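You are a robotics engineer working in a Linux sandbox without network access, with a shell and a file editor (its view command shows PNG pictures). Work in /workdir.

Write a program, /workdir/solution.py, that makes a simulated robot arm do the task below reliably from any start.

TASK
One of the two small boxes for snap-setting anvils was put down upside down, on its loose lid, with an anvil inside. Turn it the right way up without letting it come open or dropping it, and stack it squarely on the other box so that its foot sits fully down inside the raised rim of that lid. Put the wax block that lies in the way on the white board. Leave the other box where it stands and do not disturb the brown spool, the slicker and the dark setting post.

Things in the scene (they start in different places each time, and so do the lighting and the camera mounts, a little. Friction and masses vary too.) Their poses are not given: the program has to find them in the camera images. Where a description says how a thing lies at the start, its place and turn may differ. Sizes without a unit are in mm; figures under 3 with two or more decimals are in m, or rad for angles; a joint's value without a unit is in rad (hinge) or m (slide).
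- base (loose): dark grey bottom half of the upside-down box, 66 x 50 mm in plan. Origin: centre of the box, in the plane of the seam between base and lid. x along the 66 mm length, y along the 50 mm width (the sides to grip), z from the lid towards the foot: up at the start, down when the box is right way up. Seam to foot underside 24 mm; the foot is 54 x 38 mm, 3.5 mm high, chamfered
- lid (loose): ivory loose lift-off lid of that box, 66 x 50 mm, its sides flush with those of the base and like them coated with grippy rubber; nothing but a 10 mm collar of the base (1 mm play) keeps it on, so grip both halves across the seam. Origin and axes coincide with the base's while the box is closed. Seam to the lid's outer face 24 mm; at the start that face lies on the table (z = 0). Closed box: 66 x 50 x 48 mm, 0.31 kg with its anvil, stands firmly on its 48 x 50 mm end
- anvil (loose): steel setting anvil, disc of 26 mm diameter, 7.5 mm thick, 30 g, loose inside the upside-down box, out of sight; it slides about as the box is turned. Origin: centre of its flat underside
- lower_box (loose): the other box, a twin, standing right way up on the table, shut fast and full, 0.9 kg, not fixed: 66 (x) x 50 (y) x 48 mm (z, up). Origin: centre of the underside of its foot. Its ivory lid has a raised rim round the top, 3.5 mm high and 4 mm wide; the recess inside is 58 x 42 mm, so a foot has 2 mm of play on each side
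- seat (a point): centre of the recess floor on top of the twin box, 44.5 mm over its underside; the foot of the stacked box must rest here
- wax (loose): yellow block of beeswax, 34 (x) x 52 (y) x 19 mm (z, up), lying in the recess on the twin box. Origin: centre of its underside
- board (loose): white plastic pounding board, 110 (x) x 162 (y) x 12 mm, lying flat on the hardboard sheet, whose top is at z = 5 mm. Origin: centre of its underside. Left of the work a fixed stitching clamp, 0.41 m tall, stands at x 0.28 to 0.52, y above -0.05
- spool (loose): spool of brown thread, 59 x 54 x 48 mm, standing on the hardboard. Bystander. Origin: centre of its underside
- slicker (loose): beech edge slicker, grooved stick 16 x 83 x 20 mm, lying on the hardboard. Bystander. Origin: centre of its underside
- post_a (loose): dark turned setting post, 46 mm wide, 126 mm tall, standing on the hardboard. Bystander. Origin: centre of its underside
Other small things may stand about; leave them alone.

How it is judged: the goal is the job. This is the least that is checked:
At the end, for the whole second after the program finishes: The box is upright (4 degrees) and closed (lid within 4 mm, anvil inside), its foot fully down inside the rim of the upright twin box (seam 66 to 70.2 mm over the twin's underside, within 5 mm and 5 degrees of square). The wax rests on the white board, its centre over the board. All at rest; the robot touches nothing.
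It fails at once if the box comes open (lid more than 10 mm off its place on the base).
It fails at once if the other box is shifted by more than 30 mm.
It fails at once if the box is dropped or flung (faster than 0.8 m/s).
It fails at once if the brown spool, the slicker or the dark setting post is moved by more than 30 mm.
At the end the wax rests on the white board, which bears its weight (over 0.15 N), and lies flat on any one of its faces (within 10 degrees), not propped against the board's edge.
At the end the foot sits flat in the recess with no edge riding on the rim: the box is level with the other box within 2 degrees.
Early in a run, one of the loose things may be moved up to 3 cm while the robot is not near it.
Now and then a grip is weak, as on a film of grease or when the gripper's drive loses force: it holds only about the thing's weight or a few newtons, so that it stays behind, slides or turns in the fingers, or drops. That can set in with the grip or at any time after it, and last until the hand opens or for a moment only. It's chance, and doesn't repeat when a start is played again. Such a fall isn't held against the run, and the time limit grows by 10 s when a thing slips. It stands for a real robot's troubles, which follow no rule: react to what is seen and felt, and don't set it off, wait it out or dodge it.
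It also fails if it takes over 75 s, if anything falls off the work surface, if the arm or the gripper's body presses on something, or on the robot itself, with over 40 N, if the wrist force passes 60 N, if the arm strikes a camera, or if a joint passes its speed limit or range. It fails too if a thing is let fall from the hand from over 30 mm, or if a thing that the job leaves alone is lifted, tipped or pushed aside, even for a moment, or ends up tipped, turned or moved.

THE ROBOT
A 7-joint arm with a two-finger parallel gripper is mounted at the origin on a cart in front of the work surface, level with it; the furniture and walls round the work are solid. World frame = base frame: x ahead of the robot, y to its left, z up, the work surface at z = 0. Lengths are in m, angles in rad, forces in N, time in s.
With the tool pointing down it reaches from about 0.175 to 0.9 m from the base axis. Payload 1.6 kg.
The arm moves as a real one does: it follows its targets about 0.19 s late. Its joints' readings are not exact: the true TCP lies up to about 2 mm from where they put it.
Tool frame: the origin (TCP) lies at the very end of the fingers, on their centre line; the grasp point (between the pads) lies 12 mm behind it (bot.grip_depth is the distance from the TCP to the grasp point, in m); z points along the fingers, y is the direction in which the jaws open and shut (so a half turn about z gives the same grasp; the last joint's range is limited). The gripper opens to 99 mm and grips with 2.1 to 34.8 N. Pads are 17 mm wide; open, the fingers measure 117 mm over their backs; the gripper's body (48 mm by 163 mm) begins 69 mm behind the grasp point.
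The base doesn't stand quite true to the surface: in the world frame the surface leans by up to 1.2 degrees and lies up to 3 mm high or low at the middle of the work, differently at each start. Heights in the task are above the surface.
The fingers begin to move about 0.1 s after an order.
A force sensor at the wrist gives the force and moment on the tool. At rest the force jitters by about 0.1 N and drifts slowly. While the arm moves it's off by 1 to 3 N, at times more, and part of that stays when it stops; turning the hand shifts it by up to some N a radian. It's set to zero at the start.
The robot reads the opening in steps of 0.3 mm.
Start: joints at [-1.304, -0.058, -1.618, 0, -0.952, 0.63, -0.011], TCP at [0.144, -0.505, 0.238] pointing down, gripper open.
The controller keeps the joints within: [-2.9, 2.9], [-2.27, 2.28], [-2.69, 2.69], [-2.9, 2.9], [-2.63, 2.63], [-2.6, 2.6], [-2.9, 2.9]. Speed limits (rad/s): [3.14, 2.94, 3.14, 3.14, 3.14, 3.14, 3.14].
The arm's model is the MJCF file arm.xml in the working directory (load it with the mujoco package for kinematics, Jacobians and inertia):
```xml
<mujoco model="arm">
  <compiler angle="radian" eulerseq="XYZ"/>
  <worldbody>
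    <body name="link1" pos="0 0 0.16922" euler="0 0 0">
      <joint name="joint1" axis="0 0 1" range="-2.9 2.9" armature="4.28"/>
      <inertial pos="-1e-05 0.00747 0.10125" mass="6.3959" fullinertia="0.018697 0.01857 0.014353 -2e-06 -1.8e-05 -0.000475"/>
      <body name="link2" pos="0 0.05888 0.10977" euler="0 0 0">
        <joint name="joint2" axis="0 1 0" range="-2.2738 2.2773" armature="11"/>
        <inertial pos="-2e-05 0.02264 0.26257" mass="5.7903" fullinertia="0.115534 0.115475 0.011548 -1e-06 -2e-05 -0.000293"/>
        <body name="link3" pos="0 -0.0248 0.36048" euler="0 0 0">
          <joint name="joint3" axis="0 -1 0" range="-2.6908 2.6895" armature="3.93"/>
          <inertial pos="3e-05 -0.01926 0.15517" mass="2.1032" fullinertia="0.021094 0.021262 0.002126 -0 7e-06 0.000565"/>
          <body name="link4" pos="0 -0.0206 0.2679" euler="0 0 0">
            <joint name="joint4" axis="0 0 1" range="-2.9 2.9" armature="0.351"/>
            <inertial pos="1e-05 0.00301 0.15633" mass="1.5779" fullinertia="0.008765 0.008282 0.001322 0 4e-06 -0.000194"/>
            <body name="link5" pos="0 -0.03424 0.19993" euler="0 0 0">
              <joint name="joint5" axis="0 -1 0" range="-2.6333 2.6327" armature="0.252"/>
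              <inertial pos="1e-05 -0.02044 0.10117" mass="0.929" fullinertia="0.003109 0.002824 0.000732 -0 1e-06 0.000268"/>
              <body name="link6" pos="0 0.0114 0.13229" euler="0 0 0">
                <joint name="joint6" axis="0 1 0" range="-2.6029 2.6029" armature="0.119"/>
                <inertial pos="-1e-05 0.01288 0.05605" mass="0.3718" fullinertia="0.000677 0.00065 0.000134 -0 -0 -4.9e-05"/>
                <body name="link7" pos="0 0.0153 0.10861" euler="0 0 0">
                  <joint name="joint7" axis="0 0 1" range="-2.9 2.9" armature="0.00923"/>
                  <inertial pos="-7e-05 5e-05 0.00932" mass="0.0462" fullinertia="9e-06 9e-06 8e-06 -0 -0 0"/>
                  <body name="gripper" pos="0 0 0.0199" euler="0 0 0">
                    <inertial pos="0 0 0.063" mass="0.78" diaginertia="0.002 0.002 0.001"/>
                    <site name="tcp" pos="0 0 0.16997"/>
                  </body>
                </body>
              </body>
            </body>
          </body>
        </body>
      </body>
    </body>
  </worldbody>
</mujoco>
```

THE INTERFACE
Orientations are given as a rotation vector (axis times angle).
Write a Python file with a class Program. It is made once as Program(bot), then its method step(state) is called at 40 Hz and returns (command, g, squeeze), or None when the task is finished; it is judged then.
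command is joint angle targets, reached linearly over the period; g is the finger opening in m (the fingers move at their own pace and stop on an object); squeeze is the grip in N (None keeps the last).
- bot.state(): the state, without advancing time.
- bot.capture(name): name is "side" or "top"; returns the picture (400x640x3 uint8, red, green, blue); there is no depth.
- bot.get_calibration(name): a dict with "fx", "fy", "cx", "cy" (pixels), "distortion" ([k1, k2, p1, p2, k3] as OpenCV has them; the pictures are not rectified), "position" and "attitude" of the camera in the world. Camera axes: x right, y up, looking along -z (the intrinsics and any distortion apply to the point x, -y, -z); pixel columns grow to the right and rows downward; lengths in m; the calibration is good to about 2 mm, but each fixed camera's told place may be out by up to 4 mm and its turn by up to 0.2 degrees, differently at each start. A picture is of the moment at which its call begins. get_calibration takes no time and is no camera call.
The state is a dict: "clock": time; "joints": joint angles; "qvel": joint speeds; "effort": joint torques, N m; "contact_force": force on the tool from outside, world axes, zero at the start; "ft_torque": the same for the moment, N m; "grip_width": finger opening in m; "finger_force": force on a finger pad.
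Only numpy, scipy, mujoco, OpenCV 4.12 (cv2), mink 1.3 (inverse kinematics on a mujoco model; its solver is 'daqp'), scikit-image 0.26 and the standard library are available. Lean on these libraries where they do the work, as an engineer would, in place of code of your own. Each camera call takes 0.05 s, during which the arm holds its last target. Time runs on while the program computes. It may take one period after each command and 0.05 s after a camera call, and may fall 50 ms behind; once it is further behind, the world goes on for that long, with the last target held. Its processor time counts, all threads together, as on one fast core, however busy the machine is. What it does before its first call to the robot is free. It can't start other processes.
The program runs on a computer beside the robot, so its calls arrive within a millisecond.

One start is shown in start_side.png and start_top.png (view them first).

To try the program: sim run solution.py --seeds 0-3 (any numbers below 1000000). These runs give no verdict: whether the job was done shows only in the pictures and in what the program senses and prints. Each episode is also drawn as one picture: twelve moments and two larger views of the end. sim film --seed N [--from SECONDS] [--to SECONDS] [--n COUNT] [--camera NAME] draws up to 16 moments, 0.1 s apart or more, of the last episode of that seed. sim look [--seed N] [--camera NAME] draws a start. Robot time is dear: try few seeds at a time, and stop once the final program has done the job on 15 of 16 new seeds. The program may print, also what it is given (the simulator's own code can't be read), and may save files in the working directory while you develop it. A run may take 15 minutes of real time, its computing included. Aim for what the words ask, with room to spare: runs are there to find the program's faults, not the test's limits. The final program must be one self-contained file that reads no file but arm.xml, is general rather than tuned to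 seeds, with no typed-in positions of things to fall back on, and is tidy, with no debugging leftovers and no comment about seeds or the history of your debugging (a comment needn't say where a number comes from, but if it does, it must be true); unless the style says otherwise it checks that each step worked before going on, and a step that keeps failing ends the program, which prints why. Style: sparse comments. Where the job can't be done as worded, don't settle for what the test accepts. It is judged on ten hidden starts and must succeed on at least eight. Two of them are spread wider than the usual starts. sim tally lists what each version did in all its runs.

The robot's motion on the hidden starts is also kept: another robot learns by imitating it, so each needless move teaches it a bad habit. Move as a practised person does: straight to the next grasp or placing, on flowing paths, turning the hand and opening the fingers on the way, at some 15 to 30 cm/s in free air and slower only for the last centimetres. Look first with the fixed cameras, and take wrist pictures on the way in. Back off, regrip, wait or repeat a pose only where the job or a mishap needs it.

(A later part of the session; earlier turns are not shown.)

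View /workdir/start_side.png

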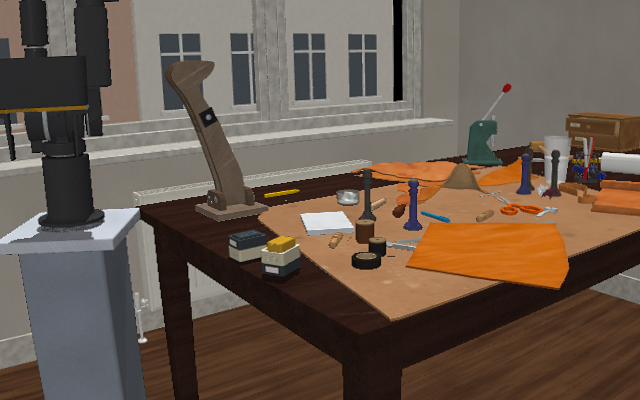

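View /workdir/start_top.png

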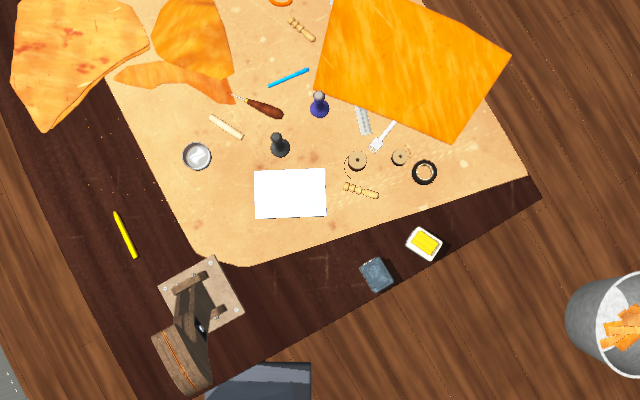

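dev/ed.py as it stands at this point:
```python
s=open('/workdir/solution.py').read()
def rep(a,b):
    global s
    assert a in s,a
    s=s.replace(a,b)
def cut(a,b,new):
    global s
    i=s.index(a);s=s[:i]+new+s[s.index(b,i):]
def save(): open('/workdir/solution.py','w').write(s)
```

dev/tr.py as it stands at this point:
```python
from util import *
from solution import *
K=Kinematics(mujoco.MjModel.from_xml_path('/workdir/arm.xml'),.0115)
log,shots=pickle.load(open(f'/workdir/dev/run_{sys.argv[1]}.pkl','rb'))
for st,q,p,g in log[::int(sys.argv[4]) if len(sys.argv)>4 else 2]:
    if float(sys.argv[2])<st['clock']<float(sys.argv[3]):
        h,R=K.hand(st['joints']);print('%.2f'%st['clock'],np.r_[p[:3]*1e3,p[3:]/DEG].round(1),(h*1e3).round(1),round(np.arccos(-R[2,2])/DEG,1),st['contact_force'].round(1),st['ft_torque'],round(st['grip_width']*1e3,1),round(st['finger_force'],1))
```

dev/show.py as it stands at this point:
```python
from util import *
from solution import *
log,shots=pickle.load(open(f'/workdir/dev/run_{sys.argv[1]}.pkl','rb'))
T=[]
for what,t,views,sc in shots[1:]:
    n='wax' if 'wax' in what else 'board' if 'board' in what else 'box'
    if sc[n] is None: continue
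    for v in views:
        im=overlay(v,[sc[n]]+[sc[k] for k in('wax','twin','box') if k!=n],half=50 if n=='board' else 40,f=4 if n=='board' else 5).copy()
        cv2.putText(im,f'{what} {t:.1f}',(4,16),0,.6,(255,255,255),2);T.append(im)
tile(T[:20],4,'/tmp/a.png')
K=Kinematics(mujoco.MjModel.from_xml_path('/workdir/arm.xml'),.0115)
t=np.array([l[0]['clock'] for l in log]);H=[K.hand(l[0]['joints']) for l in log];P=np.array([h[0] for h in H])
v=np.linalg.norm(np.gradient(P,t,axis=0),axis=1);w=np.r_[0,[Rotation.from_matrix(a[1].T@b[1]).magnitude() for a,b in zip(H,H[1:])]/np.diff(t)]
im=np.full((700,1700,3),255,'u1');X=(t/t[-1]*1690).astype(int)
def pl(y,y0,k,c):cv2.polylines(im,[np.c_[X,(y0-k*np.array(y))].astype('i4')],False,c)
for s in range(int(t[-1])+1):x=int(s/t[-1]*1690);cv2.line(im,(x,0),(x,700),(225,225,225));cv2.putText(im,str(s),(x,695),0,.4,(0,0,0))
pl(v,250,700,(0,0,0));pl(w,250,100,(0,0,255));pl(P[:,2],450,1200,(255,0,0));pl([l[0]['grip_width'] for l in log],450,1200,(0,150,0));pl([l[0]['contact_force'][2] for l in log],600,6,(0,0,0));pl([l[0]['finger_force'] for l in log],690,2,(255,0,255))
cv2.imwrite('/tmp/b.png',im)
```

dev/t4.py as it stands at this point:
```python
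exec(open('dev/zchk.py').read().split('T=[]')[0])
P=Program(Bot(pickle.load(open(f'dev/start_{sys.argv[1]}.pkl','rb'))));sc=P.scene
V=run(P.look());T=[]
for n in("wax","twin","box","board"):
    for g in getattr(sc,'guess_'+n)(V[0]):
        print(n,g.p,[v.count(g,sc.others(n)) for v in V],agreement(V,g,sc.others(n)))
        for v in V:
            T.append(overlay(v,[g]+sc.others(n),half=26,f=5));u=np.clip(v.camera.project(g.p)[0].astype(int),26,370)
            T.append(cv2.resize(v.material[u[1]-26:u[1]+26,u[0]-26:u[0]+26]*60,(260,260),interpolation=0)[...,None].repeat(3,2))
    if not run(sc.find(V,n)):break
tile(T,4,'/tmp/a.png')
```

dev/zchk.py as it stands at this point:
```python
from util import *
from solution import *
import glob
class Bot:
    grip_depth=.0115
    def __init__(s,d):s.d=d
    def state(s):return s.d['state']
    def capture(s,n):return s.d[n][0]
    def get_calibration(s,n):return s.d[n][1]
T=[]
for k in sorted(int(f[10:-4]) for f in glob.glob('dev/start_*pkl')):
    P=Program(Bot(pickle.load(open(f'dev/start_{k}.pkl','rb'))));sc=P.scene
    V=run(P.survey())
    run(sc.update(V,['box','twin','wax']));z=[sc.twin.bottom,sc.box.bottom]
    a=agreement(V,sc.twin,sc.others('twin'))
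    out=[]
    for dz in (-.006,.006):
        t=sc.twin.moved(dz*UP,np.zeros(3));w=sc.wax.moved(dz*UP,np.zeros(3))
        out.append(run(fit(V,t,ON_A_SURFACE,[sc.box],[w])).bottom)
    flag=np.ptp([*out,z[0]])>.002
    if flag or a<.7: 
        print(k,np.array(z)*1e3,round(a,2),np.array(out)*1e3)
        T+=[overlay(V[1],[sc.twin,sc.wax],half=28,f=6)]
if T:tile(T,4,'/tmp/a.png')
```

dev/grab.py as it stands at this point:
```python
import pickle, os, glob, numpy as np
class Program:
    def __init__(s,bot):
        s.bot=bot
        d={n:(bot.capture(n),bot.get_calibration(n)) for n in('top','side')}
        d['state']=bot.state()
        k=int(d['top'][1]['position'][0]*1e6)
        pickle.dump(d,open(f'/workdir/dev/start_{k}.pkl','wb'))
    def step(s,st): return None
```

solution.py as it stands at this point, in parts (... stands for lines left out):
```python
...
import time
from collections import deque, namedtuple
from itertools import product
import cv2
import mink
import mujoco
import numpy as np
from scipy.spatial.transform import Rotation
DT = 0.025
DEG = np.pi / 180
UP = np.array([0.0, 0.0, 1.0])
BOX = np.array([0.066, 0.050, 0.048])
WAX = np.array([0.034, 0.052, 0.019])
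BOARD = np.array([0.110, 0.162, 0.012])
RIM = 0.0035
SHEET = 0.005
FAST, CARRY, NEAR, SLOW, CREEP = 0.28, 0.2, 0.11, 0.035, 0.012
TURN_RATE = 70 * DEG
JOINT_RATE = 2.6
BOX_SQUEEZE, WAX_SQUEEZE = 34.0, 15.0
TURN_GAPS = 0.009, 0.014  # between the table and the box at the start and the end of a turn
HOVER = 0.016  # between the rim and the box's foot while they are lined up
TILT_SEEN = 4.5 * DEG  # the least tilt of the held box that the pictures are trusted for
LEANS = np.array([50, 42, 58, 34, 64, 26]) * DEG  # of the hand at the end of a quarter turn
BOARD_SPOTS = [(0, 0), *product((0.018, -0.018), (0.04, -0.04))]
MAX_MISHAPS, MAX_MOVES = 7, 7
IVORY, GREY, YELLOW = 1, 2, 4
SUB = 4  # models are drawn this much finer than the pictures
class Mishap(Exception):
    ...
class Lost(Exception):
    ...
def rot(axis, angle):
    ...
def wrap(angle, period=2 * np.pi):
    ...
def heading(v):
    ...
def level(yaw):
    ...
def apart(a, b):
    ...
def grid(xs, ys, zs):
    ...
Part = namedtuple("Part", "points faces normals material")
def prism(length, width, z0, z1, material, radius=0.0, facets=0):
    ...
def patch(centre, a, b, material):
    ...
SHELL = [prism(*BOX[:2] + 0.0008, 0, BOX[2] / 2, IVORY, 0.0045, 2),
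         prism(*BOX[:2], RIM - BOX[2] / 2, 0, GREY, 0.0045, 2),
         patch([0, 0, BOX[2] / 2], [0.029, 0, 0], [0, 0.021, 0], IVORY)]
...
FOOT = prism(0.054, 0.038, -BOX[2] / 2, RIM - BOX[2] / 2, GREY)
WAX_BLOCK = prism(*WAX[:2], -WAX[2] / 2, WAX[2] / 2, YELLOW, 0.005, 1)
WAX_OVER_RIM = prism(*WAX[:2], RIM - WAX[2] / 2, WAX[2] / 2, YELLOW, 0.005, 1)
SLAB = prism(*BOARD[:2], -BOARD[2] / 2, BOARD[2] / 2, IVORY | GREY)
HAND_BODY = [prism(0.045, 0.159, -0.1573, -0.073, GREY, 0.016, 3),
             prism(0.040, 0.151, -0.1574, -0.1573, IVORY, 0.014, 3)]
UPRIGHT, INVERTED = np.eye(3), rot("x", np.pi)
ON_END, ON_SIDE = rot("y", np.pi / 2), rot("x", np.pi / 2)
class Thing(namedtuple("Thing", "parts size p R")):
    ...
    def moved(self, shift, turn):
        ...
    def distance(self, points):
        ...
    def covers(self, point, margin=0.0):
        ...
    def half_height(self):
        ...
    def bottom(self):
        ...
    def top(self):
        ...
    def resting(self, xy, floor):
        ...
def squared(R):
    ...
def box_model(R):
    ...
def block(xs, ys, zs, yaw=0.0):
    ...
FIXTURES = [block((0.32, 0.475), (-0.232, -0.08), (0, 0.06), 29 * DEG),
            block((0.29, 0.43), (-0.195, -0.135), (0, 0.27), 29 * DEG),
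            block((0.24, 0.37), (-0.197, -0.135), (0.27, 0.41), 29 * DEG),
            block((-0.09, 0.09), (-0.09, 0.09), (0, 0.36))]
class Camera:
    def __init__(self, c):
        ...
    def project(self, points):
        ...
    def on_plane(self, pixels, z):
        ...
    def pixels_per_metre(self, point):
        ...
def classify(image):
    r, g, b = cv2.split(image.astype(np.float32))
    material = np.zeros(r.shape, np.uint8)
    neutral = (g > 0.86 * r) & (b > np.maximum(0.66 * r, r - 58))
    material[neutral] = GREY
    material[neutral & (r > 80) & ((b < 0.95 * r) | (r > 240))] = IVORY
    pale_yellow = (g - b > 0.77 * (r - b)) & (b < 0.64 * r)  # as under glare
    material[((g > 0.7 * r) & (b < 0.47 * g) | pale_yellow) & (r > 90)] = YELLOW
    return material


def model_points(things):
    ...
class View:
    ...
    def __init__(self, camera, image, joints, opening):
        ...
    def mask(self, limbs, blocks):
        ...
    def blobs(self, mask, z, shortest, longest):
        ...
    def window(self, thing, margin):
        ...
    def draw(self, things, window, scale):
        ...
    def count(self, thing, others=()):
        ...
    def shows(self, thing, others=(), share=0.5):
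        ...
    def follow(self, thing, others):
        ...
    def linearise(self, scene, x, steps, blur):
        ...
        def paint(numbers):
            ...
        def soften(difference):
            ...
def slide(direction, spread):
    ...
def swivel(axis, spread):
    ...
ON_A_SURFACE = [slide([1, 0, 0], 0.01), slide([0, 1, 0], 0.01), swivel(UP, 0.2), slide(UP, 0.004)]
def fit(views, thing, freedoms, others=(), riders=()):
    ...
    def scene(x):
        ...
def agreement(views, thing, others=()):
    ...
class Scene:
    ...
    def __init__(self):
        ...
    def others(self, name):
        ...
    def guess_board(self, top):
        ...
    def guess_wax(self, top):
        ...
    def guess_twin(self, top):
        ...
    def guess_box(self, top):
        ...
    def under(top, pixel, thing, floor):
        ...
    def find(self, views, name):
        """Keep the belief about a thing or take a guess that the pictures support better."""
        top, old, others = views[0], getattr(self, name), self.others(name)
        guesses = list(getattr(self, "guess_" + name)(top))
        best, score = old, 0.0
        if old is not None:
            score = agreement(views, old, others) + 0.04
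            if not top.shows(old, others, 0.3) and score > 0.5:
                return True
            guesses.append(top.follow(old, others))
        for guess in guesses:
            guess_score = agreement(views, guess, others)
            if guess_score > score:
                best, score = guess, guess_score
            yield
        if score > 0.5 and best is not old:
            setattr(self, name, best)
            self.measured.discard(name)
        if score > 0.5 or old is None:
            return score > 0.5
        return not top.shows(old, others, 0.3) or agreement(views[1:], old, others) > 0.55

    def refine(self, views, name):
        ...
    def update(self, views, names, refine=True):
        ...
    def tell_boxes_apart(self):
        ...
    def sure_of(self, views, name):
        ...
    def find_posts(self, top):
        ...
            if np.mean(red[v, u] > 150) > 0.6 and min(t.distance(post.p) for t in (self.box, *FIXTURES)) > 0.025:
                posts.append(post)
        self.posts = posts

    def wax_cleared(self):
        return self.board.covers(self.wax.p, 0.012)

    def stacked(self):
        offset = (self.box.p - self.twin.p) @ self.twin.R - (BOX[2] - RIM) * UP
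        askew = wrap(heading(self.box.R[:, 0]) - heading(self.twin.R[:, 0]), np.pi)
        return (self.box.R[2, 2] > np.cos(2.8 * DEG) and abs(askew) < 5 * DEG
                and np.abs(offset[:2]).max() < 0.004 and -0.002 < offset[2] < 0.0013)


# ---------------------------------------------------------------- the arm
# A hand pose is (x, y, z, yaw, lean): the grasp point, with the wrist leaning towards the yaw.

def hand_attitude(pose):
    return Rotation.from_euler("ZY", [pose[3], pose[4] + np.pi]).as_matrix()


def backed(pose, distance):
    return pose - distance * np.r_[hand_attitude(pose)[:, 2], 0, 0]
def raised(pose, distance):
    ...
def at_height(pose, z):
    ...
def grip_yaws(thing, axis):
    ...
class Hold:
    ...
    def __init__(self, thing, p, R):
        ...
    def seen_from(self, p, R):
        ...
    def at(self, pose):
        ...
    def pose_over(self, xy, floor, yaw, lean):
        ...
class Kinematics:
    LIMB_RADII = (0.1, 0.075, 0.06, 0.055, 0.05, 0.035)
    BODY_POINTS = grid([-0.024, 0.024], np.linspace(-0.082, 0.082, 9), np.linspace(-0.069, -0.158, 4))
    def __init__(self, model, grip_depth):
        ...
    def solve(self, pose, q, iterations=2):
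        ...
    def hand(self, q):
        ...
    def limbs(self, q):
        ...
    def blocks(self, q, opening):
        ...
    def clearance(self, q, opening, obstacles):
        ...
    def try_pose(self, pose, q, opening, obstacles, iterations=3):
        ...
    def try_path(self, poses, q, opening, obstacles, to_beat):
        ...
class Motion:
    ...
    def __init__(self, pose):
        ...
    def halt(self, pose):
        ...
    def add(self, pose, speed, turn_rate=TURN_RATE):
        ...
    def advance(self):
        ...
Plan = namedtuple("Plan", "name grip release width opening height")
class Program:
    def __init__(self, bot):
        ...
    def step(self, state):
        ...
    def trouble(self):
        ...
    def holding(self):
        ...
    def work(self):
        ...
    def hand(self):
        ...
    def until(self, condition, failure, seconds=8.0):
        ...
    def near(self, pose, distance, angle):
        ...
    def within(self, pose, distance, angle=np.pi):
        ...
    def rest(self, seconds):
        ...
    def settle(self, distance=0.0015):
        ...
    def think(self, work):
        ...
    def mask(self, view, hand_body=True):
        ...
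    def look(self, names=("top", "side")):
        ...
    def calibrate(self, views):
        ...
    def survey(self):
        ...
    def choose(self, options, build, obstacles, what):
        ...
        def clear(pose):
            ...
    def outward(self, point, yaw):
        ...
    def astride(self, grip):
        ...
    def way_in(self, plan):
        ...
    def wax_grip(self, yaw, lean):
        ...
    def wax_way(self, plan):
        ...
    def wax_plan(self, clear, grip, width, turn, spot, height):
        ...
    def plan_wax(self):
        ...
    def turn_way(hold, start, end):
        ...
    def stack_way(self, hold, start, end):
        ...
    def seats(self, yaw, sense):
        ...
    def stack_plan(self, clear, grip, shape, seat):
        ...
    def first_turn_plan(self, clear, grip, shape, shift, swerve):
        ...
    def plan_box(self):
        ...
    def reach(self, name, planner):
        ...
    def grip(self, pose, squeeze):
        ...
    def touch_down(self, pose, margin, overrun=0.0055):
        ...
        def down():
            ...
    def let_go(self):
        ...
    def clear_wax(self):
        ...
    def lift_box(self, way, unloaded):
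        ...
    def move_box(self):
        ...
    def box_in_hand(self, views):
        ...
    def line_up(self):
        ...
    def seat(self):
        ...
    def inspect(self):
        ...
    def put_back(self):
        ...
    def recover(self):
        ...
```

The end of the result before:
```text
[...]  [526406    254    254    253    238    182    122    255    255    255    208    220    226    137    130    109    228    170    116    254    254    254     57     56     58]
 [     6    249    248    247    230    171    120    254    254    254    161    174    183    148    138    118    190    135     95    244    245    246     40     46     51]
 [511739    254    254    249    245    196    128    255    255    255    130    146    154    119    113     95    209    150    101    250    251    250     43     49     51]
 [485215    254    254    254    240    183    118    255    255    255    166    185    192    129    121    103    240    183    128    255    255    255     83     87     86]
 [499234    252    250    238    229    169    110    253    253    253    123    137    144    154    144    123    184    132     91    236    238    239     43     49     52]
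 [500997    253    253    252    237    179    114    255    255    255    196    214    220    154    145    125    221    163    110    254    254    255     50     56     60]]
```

```bash
cd /workdir/dev && python - <<'E'
from ed import *
rep("neutral = (g > 0.86 * r) & (b > np.maximum(0.66 * r, r - 58))","neutral = (g > 0.86 * r) & (b > np.where(r > 245, 0.77, 0.62) * r)  # overexposed hardboard looks pale")
rep('''        if score > 0.5 and best is not old:
            setattr(self, name, best)
            self.measured.discard(name)
        if score > 0.5 or old is None:
            return score > 0.5
''','''        found = score > (0.35 if old is None else 0.5)
        if found and best is not old:
            setattr(self, name, best)
            self.measured.discard(name)
        if found or old is None:
            return found
''')
save()
E
cd ..; sim run dev/grab.py --seeds 200-239 | tail -1; cat > dev/st.py <<'E'
exec(open('dev/zchk.py').read().split('T=[]')[0])
A=[];ks=[]
for k in sorted(int(f[10:-4]) for f in glob.glob('dev/start_*pkl')):
    P=Program(Bot(pickle.load(open(f'dev/start_{k}.pkl','rb'))));sc=P.scene
    try:
        V=run(P.survey());N=('wax','twin','box','board')
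        a=[agreement(V,getattr(sc,n),sc.others(n)) for n in N];old=[getattr(sc,n) for n in N]
        run(P.plan_wax());pw=P.plan
        for p in np.linspace(P.home,pw.release,20):P.q=P.arm.solve(p,P.q)
        P.motion.halt(backed(pw.release,.025));run(P.plan_box())
        run(sc.update(V,['box','twin','wax','board']))
        b=[agreement(V,getattr(sc,n),sc.others(n)) for n in N];d=[apart(o.p,getattr(sc,n).p)*1e3 for o,n in zip(old,N)]
        A.append(a+b+d+[len(sc.posts)])
        if min(a)<.55 or min(b)<.7 or max(d)>8 or not sc.posts or len(sc.posts)>3:print(k,np.array(A[-1]))
    except Mishap as m: print(k,m)
A=np.array(A);print(len(A),A.min(0),A.max(0))
E
python dev/st.py
```

```text
40 run
8 [0.78 0.73 0.77 0.95 0.76 0.69 0.79 0.95 0.75 1.39 0.98 0.1  2.  ]
464688 [0.75 0.64 0.8  0.97 0.81 0.79 0.87 0.97 0.85 0.71 8.13 0.19 2.  ]
484778 [0.8  0.74 0.8  0.88 0.76 0.7  0.83 0.88 0.57 1.32 1.98 0.66 2.  ]
509595 [0.8  0.68 0.86 0.95 0.75 0.7  0.86 0.96 2.14 2.36 1.3  0.96 2.  ]
105 [0.69 0.61 0.62 0.88 0.75 0.69 0.74 0.88 0.03 0.14 0.13 0.08 1.  ] [0.87 0.89 0.92 0.98 0.88 0.93 0.94 0.98 3.87 3.72 8.13 2.44 2.  ]
```

```bash
cd /workdir && sim run dev/wrap.py --seeds 1001,1002,44,45 | cut -c1-200
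```

```text
seed 1001: ran (20.27 s)
  peaks (forces smoothed over 0.04 s; joint_speed as a share of its limit): {'wrist_N': 7.75, 'joint_speed': 0.47}
  printed:
    Done: the box is stacked and the wax is on the board.
    tag 531589
    1.93 cal [array([1.1, 6.7, 0.2]), array([-0.1, -0.3, -1.2])]
    2.10 reach wax [ 526.1 -440.3   51.3] yaw -49.2 twin [ 524.1 -441.1   21.3] yaw 43.0 [ 523.1 -449.2   65.  -137.2   25. ] [ 656.2 -201.9   37.5 -137.2   25. ] ag 0.89
    6.00 touch -0.7
    7.67 reach box [ 497.7 -291.9   23.6] yaw 67.3 twin [ 524.  -440.8   21.7] yaw 43.2 [ 497.8 -291.3   23.4 -111.4  -26. ] [ 497.8 -291.3   32.4 -111.4   64. ] ag 0.92
    9.53 lift w 3.1
    11.53 touch 5.1
    11.93 reach box [ 500.9 -291.5   30.7] yaw 69.2 twin [ 524.  -440.8   21.7] yaw 43.2 [ 498.2 -291.4   37.7 -111.4  -32. ] [ 524.  -440.8   66.2 -136.8   58. ] ag 0.88
    14.38 lift w 3.3
    16.75 lineup [ 525.7 -440.3   71.6 -137.    58. ] d [-1.6 -0.5 -5. ] ag 0.83
    17.68 touch -0.0
    18.98 end off [-0.2 -1.8 -0.1] tilt 0.6 [ 524.7 -442.2   66.4] yaw 43.5 twin [ 523.6 -440.8   22. ] yaw 43.2 wax on board [13.2 31.3 14.8]
seed 1002: ran (24.15 s)
  peaks (forces smoothed over 0.04 s; joint_speed as a share of its limit): {'wrist_N': 9.88, 'joint_speed': 0.47}
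  printed:
    At 8.9 s: the grip on the box went weak.
    At 10.9 s: the grip on the box went weak.
    Done: the box is stacked and the wax is on the board.
    tag 512182
    2.15 cal [array([-1.2,  6.6, -0.1]), array([1.7, 0.6, 3. ])]
    2.33 reach wax [ 466.6 -183.3   53.1] yaw -36.6 twin [ 465.2 -183.7   23.1] yaw 56.1 [ 466.7 -191.8   65.  -126.4   25. ] [ 630.5  -82.7   37.5 -126.4   25. ] ag 0.87
    5.75 touch 2.4
    7.55 reach box [ 510.3 -343.9   24.1] yaw 57.6 twin [ 465.  -183.    22.3] yaw 55.8 [ 510.3 -343.8   24.1 -122.2  -40. ] [ 510.3 -343.8   33.1 -122.2   50. ] ag 0.91
    8.95 lift w -3.2
    9.60 touch -1.0
    10.50 reach box [ 509.9 -345.3   24.8] yaw 58.8 twin [ 465.3 -183.1   22.4] yaw 56.3 [ 509.8 -345.1   24.7 -120.7  -40. ] [ 509.8 -345.1   33.7 -120.7   50. ] ag 0.93
    10.95 lift w 1.4
    11.62 touch -1.2
    12.53 reach box [ 510.1 -345.1   24.6] yaw 60.4 twin [ 465.2 -183.2   22.4] yaw 56.2 [ 510.  -345.2   24.8 -119.7  -40. ] [ 510.  -345.2   33.8 -119.7   50. ] ag 0.93
    13.43 lift w 3.6
    15.40 touch 5.8
    15.90 reach box [ 510.  -345.9   33.2] yaw 59.5 twin [ 464.9 -183.5   22.4] yaw 55.8 [ 510.6 -345.    39.4 -119.6  -40. ] [ 465.2 -183.2   66.9 -123.8   50. ] ag 0.91
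    18.18 lift w 3.4
    20.60 lineup [ 465.9 -183.6   75.4 -124.2   50. ] d [-1.   0.1 -7.3] ag 0.86
    21.52 touch -0.6
    22.80 end off [ 0.6 -0.9 -0.4] tilt 0.5 [ 465.5 -183.5   67. ] yaw 56.2 twin [ 464.4 -183.5   22.9] yaw 55.8 wax on board [18.5  7.2 17.9]
seed 44: ran (21.47 s)
  peaks (forces smoothed over 0.04 s; joint_speed as a share of its limit): {'wrist_N': 9.84, 'joint_speed': 0.65}
  printed:
    Done: the box is stacked and the wax is on the board.
    tag 498207
    1.95 cal [array([-2.9,  2.9, -0.4]), array([0.6, 0.4, 1.7])]
    2.15 reach wax [ 489.6 -304.8   50. ] yaw -43.1 twin [ 489.3 -307.8   20. ] yaw 49.1 [ 491.8 -310.9   65.  -135.6   25. ] [ 647.3 -182.    37.5 -135.6   25. ] ag 0.83
    5.40 touch 6.2
    8.47 reach box [ 413.2 -190.6   17.4] yaw 73.9 twin [ 489.3 -307.6   19.3] yaw 49.3 [ 413.2 -190.6   17.5 -106.2   56. ] [ 413.2 -190.6   26.5 -156.2  -34. ] ag 0.92
    10.35 lift w 3.5
    12.70 touch 2.7
    13.22 reach box [ 418.2 -186.9   28. ] yaw 25.9 twin [ 489.2 -307.6   19.4] yaw 49.2 [ 412.9 -190.7   29.1 -156.2   48. ] [ 489.3 -307.6   63.8 -130.7  -42. ] ag 0.87
    15.53 lift w 3.7
    17.88 lineup [ 487.  -310.    68.9 -130.6  -42. ] d [ 2.2  2.3 -3.9] ag 0.84
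    18.85 touch -0.5
    20.18 end off [ 1.2 -0.7 -0.3] tilt 1.6 [ 490.4 -307.2   64.7] yaw 49.6 twin [ 489.1 -307.6   20.5] yaw 49.2 wax on board [-11.1  24.8  21.7]
seed 45: ran (27.18 s, 0.06 s of it while the program computed)
  peaks (forces smoothed over 0.04 s; joint_speed as a share of its limit): {'wrist_N': 9.31, 'joint_speed': 0.68}
  printed:
    The box does not sit fully down in the rim.
    Done: the box is stacked and the wax is on the board.
    tag 508592
    1.95 cal [array([-3.9,  4.3, -0.5]), array([ 5.6, -0.7, -1.5])]
    2.17 reach wax [ 499.5 -355.2   57.2] yaw -28.4 twin [ 500.4 -356.7   27.2] yaw 66.5 [ 503.7 -363.    65.  -116.    25. ] [ 667.4 -209.2   37.5 -116.    25. ] ag 0.86
    5.83 touch 0.2
    7.80 reach box [ 455.6 -142.5   27.9] yaw 70.5 twin [ 500.4 -356.7   27.2] yaw 66.5 [ 455.7 -142.5   28.  -109.5   48. ] [ 465.9 -191.5   37.  -159.5  -42. ] ag 0.92
    9.80 lift w 2.3
    12.20 touch 2.0
    12.78 reach box [ 468.2 -189.8   36.1] yaw 19.9 twin [ 500.8 -357.9   27.7] yaw 67.0 [ 465.9 -191.5   38.9 -159.5   48. ] [ 500.4 -356.7   71.7 -113.5  -42. ] ag 0.87
    15.10 lift w 3.1
    17.48 lineup [ 499.5 -359.8   73.5 -112.7  -42. ] d [ 1.3  1.9 -1.1] ag 0.91
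    18.50 touch -0.3
    19.82 end off [ 1.4 -3.4  0.1] tilt 0.0 [ 503.4 -357.9   72.4] yaw 67.5 twin [ 499.7 -357.8   27.8] yaw 67.0 wax on board [-19.2  -8.   15.7]
    21.30 reach box [ 501.5 -358.2   71.9] yaw 67.3 twin [ 499.7 -357.8   27.8] yaw 67.0 [ 503.4 -357.9   72.4 -112.5   50. ] [ 499.7 -357.8   72.3 -113.    50. ] ag 0.93
    23.02 lift w 3.4
    23.45 lineup [ 499.2 -358.4   72.5 -113.    50. ] d [ 0.5  0.6 -0.2] ag 0.94
    24.50 touch -0.4
    25.82 end off [-0.2 -0.4 -0.5] tilt 0.4 [ 499.9 -358.2   71.8] yaw 66.7 twin [ 499.7 -357.8   27.8] yaw 67.0 wax on board [-19.2  -8.   15.7]
seed 44 drawn, picture: /workdir/pics/film_135_44.png
seed 45 drawn, picture: /workdir/pics/film_135_45.png
seed 1001 drawn, picture: /workdir/pics/film_135_1001.png
seed 1002 drawn, picture: /workdir/pics/film_135_1002.png
4 run
```

```bash
cd /workdir/dev && python tr.py 498207 4.7 5.8 2 | cut -c1-110; python show.py 508592
```

View /tmp/a.png

View /tmp/b.png

```text
4.75 [ 646.4 -183.    53.9 -135.6   25. ] [ 643.4 -184.8   67.7] 25.0 [-0.3 -3.7  0. ] [-0.18  0.2   0.05] 33.
4.80 [ 646.  -183.3   50.3 -135.6   25. ] [ 644.5 -184.    64.1] 25.0 [-0.6 -4.2  0.3] [-0.15  0.21  0.06] 33.
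4.85 [ 645.7 -183.6   47.2 -135.6   25. ] [ 645.3 -183.7   61. ] 25.0 [-0.6 -2.8 -1.2] [-0.17  0.21  0.06] 33.
4.90 [ 645.5 -183.8   44.6 -135.6   25. ] [ 646.  -183.8   58.1] 25.0 [ 0.4 -3.2 -0.4] [-0.18  0.2   0.04] 33.
4.95 [ 645.4 -184.    42.5 -135.6   25. ] [ 646.3 -184.    55.1] 25.0 [ 0.3 -3.6  0.3] [-0.18  0.21  0.06] 33.
5.00 [ 645.3 -184.    41.  -135.6   25. ] [ 646.3 -183.9   52. ] 25.0 [ 0.  -3.4  0.1] [-0.18  0.21  0.05] 33.
5.05 [ 645.3 -184.    39.8 -135.6   25. ] [ 646.  -183.6   48.8] 25.0 [ 0.4 -3.6  0.6] [-0.18  0.21  0.06] 33.
5.10 [ 645.3 -184.    38.6 -135.6   25. ] [ 645.7 -183.5   46.1] 25.0 [ 0.3 -3.1  0.4] [-0.18  0.22  0.06] 33.
5.15 [ 645.3 -184.    37.6 -135.6   25. ] [ 645.5 -183.4   43.9] 25.0 [ 1.  -2.7 -0.1] [-0.19  0.21  0.06] 33.
5.20 [ 645.3 -184.    36.7 -135.6   25. ] [ 645.4 -183.5   42. ] 25.0 [ 0.6 -3.3  0. ] [-0.19  0.22  0.05] 33.
5.25 [ 645.3 -184.    35.9 -135.6   25. ] [ 645.4 -183.7   40.6] 25.0 [ 0.7 -3.6  0.3] [-0.19  0.2   0.05] 33.
5.30 [ 645.3 -184.    35.3 -135.6   25. ] [ 645.5 -183.8   39.5] 25.0 [ 0.3 -3.3  0.3] [-0.19  0.21  0.04] 33.
5.35 [ 645.3 -184.    34.7 -135.6   25. ] [ 645.5 -183.8   38.4] 25.0 [ 0.4 -3.4  0.1] [-0.2   0.21  0.05] 33.
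5.40 [ 645.3 -184.    37.6 -135.6   25. ] [ 645.9 -183.8   38.1] 25.1 [-2.6 -3.5 11.8] [ 0.34 -0.17  0.18] 33.
5.45 [ 645.3 -184.    37.6 -135.6   25. ] [ 646.4 -183.9   38.1] 25.1 [-1.8 -3.2 10.3] [ 0.33 -0.11  0.18] 33.
5.50 [ 645.3 -184.    37.6 -135.6   25. ] [ 646.5 -183.9   38.1] 25.1 [-1.6 -3.1  9.1] [ 0.31 -0.07  0.18] 33.
5.55 [ 645.3 -184.    37.6 -135.6   25. ] [ 646.4 -184.1   37.8] 25.1 [ 0.5 -4.2  0.9] [-0.17  0.14  0.05] 39.
5.60 [ 644.9 -184.5   39.  -135.6   25. ] [ 646.2 -184.2   37.6] 25.1 [ 0.4 -4.1  0.9] [-0.16  0.19  0.06] 49.
5.70 [ 643.  -186.3   44.5 -135.6   25. ] [ 645.8 -184.1   37.5] 25.0 [-0.2 -3.6  0.6] [-0.16  0.19  0.06] 55.
```

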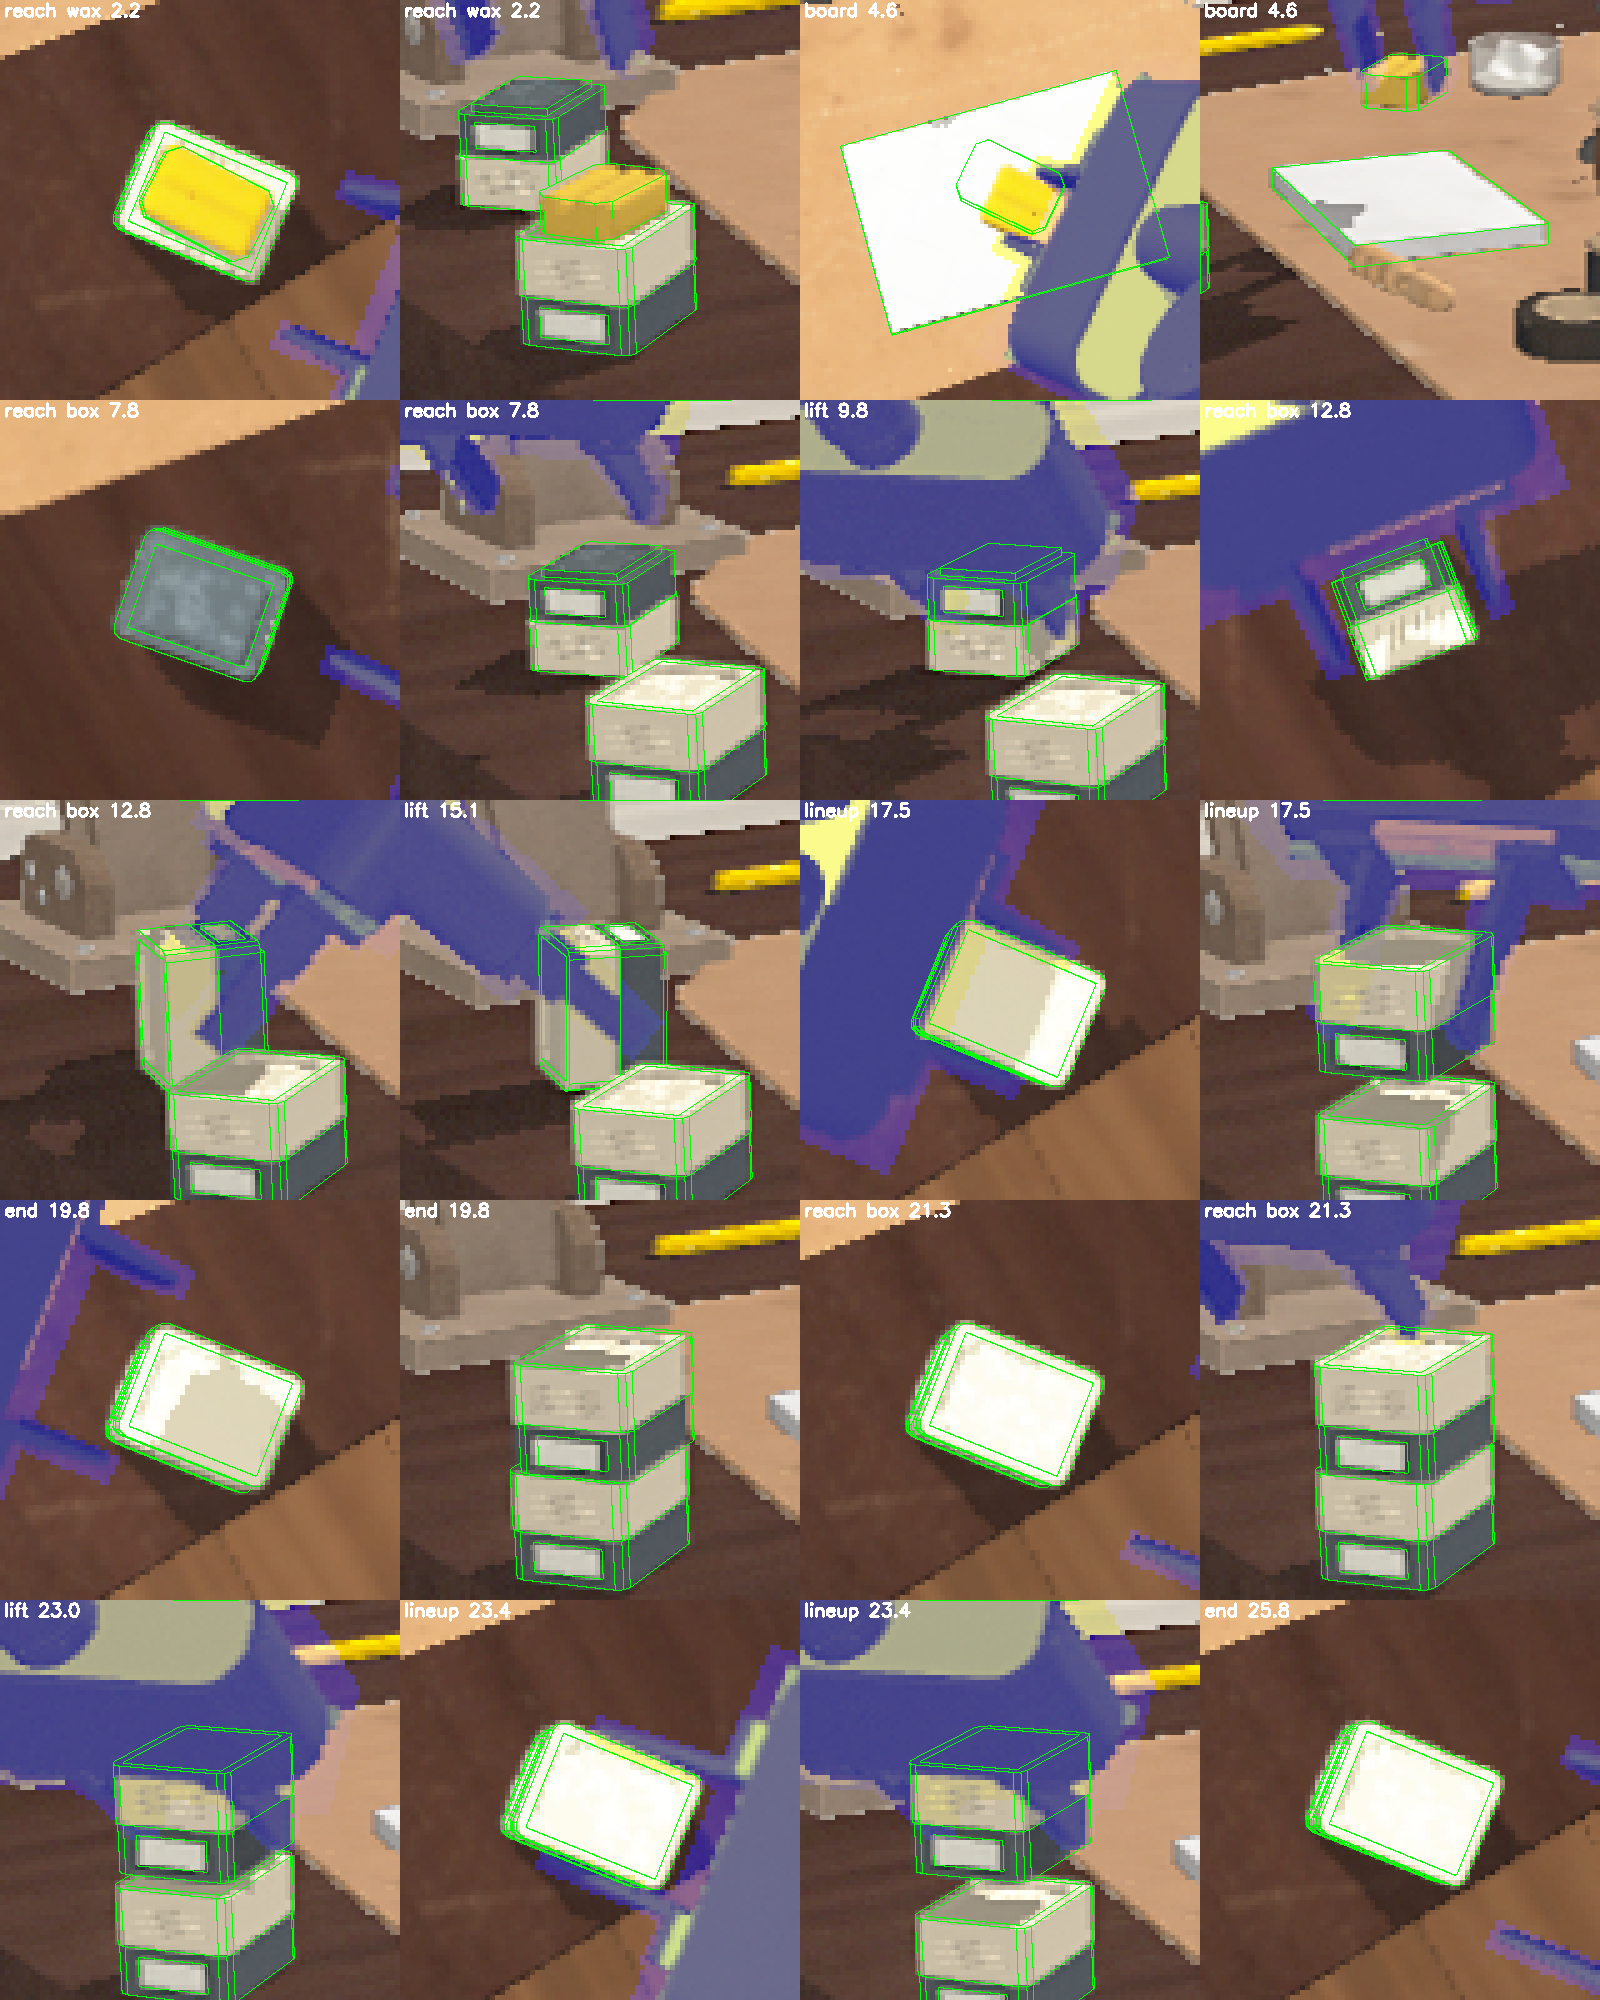

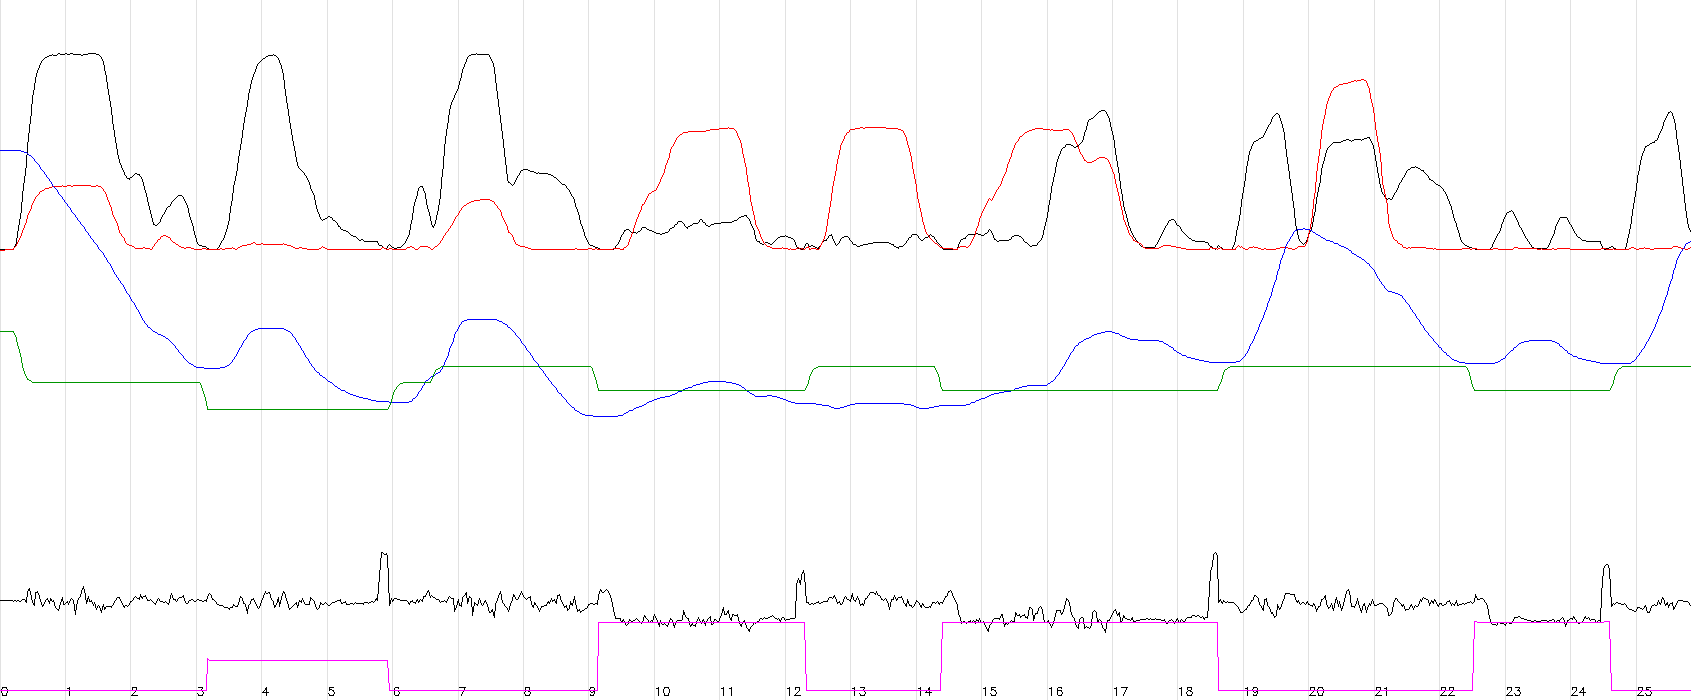

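```bash
cd /workdir/dev && python - <<'E'
from ed import *
cut('''        return (self.box.R[2, 2] > np.cos(2.8''','''

# ---------------------------------------------------------------- the arm''','''        riding = offset[2] > (0.0006 if self.box.R[2, 2] < np.cos(2.5 * DEG) else 0.0013)
        return (self.box.R[2, 2] > 0.99 and not riding and abs(askew) < 5 * DEG
                and np.all(np.abs(offset) < [0.0045, 0.0045, 0.002]))
''')
save()
E
cd ..; grep -n -A9 'def stacked' solution.py; md5sum solution.py; sim run solution.py --seeds 2000-2003 | grep -v drawn; sim run solution.py --seeds 2004-2007| grep -v drawn
```

```text
507:    def stacked(self):
508-        offset = (self.box.p - self.twin.p) @ self.twin.R - (BOX[2] - RIM) * UP
509-        askew = wrap(heading(self.box.R[:, 0]) - heading(self.twin.R[:, 0]), np.pi)
510-        riding = offset[2] > (0.0006 if self.box.R[2, 2] < np.cos(2.5 * DEG) else 0.0013)
511-        return (self.box.R[2, 2] > 0.99 and not riding and abs(askew) < 5 * DEG
512-                and np.all(np.abs(offset) < [0.0045, 0.0045, 0.002]))
513-
514-
515-# ---------------------------------------------------------------- the arm
516-# A hand pose is (x, y, z, yaw, lean): the grasp point, with the wrist leaning towards the yaw.
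c2c3ad070d0317222b4dab466e5b8ae9  solution.py
seed 2000: ran (22.6 s)
  peaks (forces smoothed over 0.04 s; joint_speed as a share of its limit): {'wrist_N': 9.34, 'joint_speed': 0.41}
  printed:
    Done: the box is stacked and the wax is on the board.
seed 2001: ran (27.57 s)
  peaks (forces smoothed over 0.04 s; joint_speed as a share of its limit): {'wrist_N': 7.01, 'joint_speed': 0.45}
  printed:
    At 10.1 s: the grip on the box went weak.
    Done: the box is stacked and the wax is on the board.
seed 2002: ran (21.15 s)
  peaks (forces smoothed over 0.04 s; joint_speed as a share of its limit): {'wrist_N': 10.08, 'joint_speed': 0.41}
  printed:
    Done: the box is stacked and the wax is on the board.
seed 2003: ran (20.6 s)
  peaks (forces smoothed over 0.04 s; joint_speed as a share of its limit): {'wrist_N': 7.83, 'joint_speed': 0.42}
  printed:
    Done: the box is stacked and the wax is on the board.
4 run
seed 2004: ran (20.57 s)
  peaks (forces smoothed over 0.04 s; joint_speed as a share of its limit): {'wrist_N': 8.42, 'joint_speed': 0.46}
  printed:
    Done: the box is stacked and the wax is on the board.
seed 2005: ran (23.95 s)
  peaks (forces smoothed over 0.04 s; joint_speed as a share of its limit): {'wrist_N': 9.19, 'joint_speed': 0.49}
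  printed:
    At 3.3 s: the grip on the wax went weak.
    Done: the box is stacked and the wax is on the board.
seed 2006: ran (23.12 s)
  peaks (forces smoothed over 0.04 s; joint_speed as a share of its limit): {'wrist_N': 8.67, 'joint_speed': 0.47}
  printed:
    At 9.8 s: the grip on the box went weak.
    Done: the box is stacked and the wax is on the board.
seed 2007: ran (20.5 s)
  peaks (forces smoothed over 0.04 s; joint_speed as a share of its limit): {'wrist_N': 9.66, 'joint_speed': 0.43}
  printed:
    Done: the box is stacked and the wax is on the board.
4 run
```

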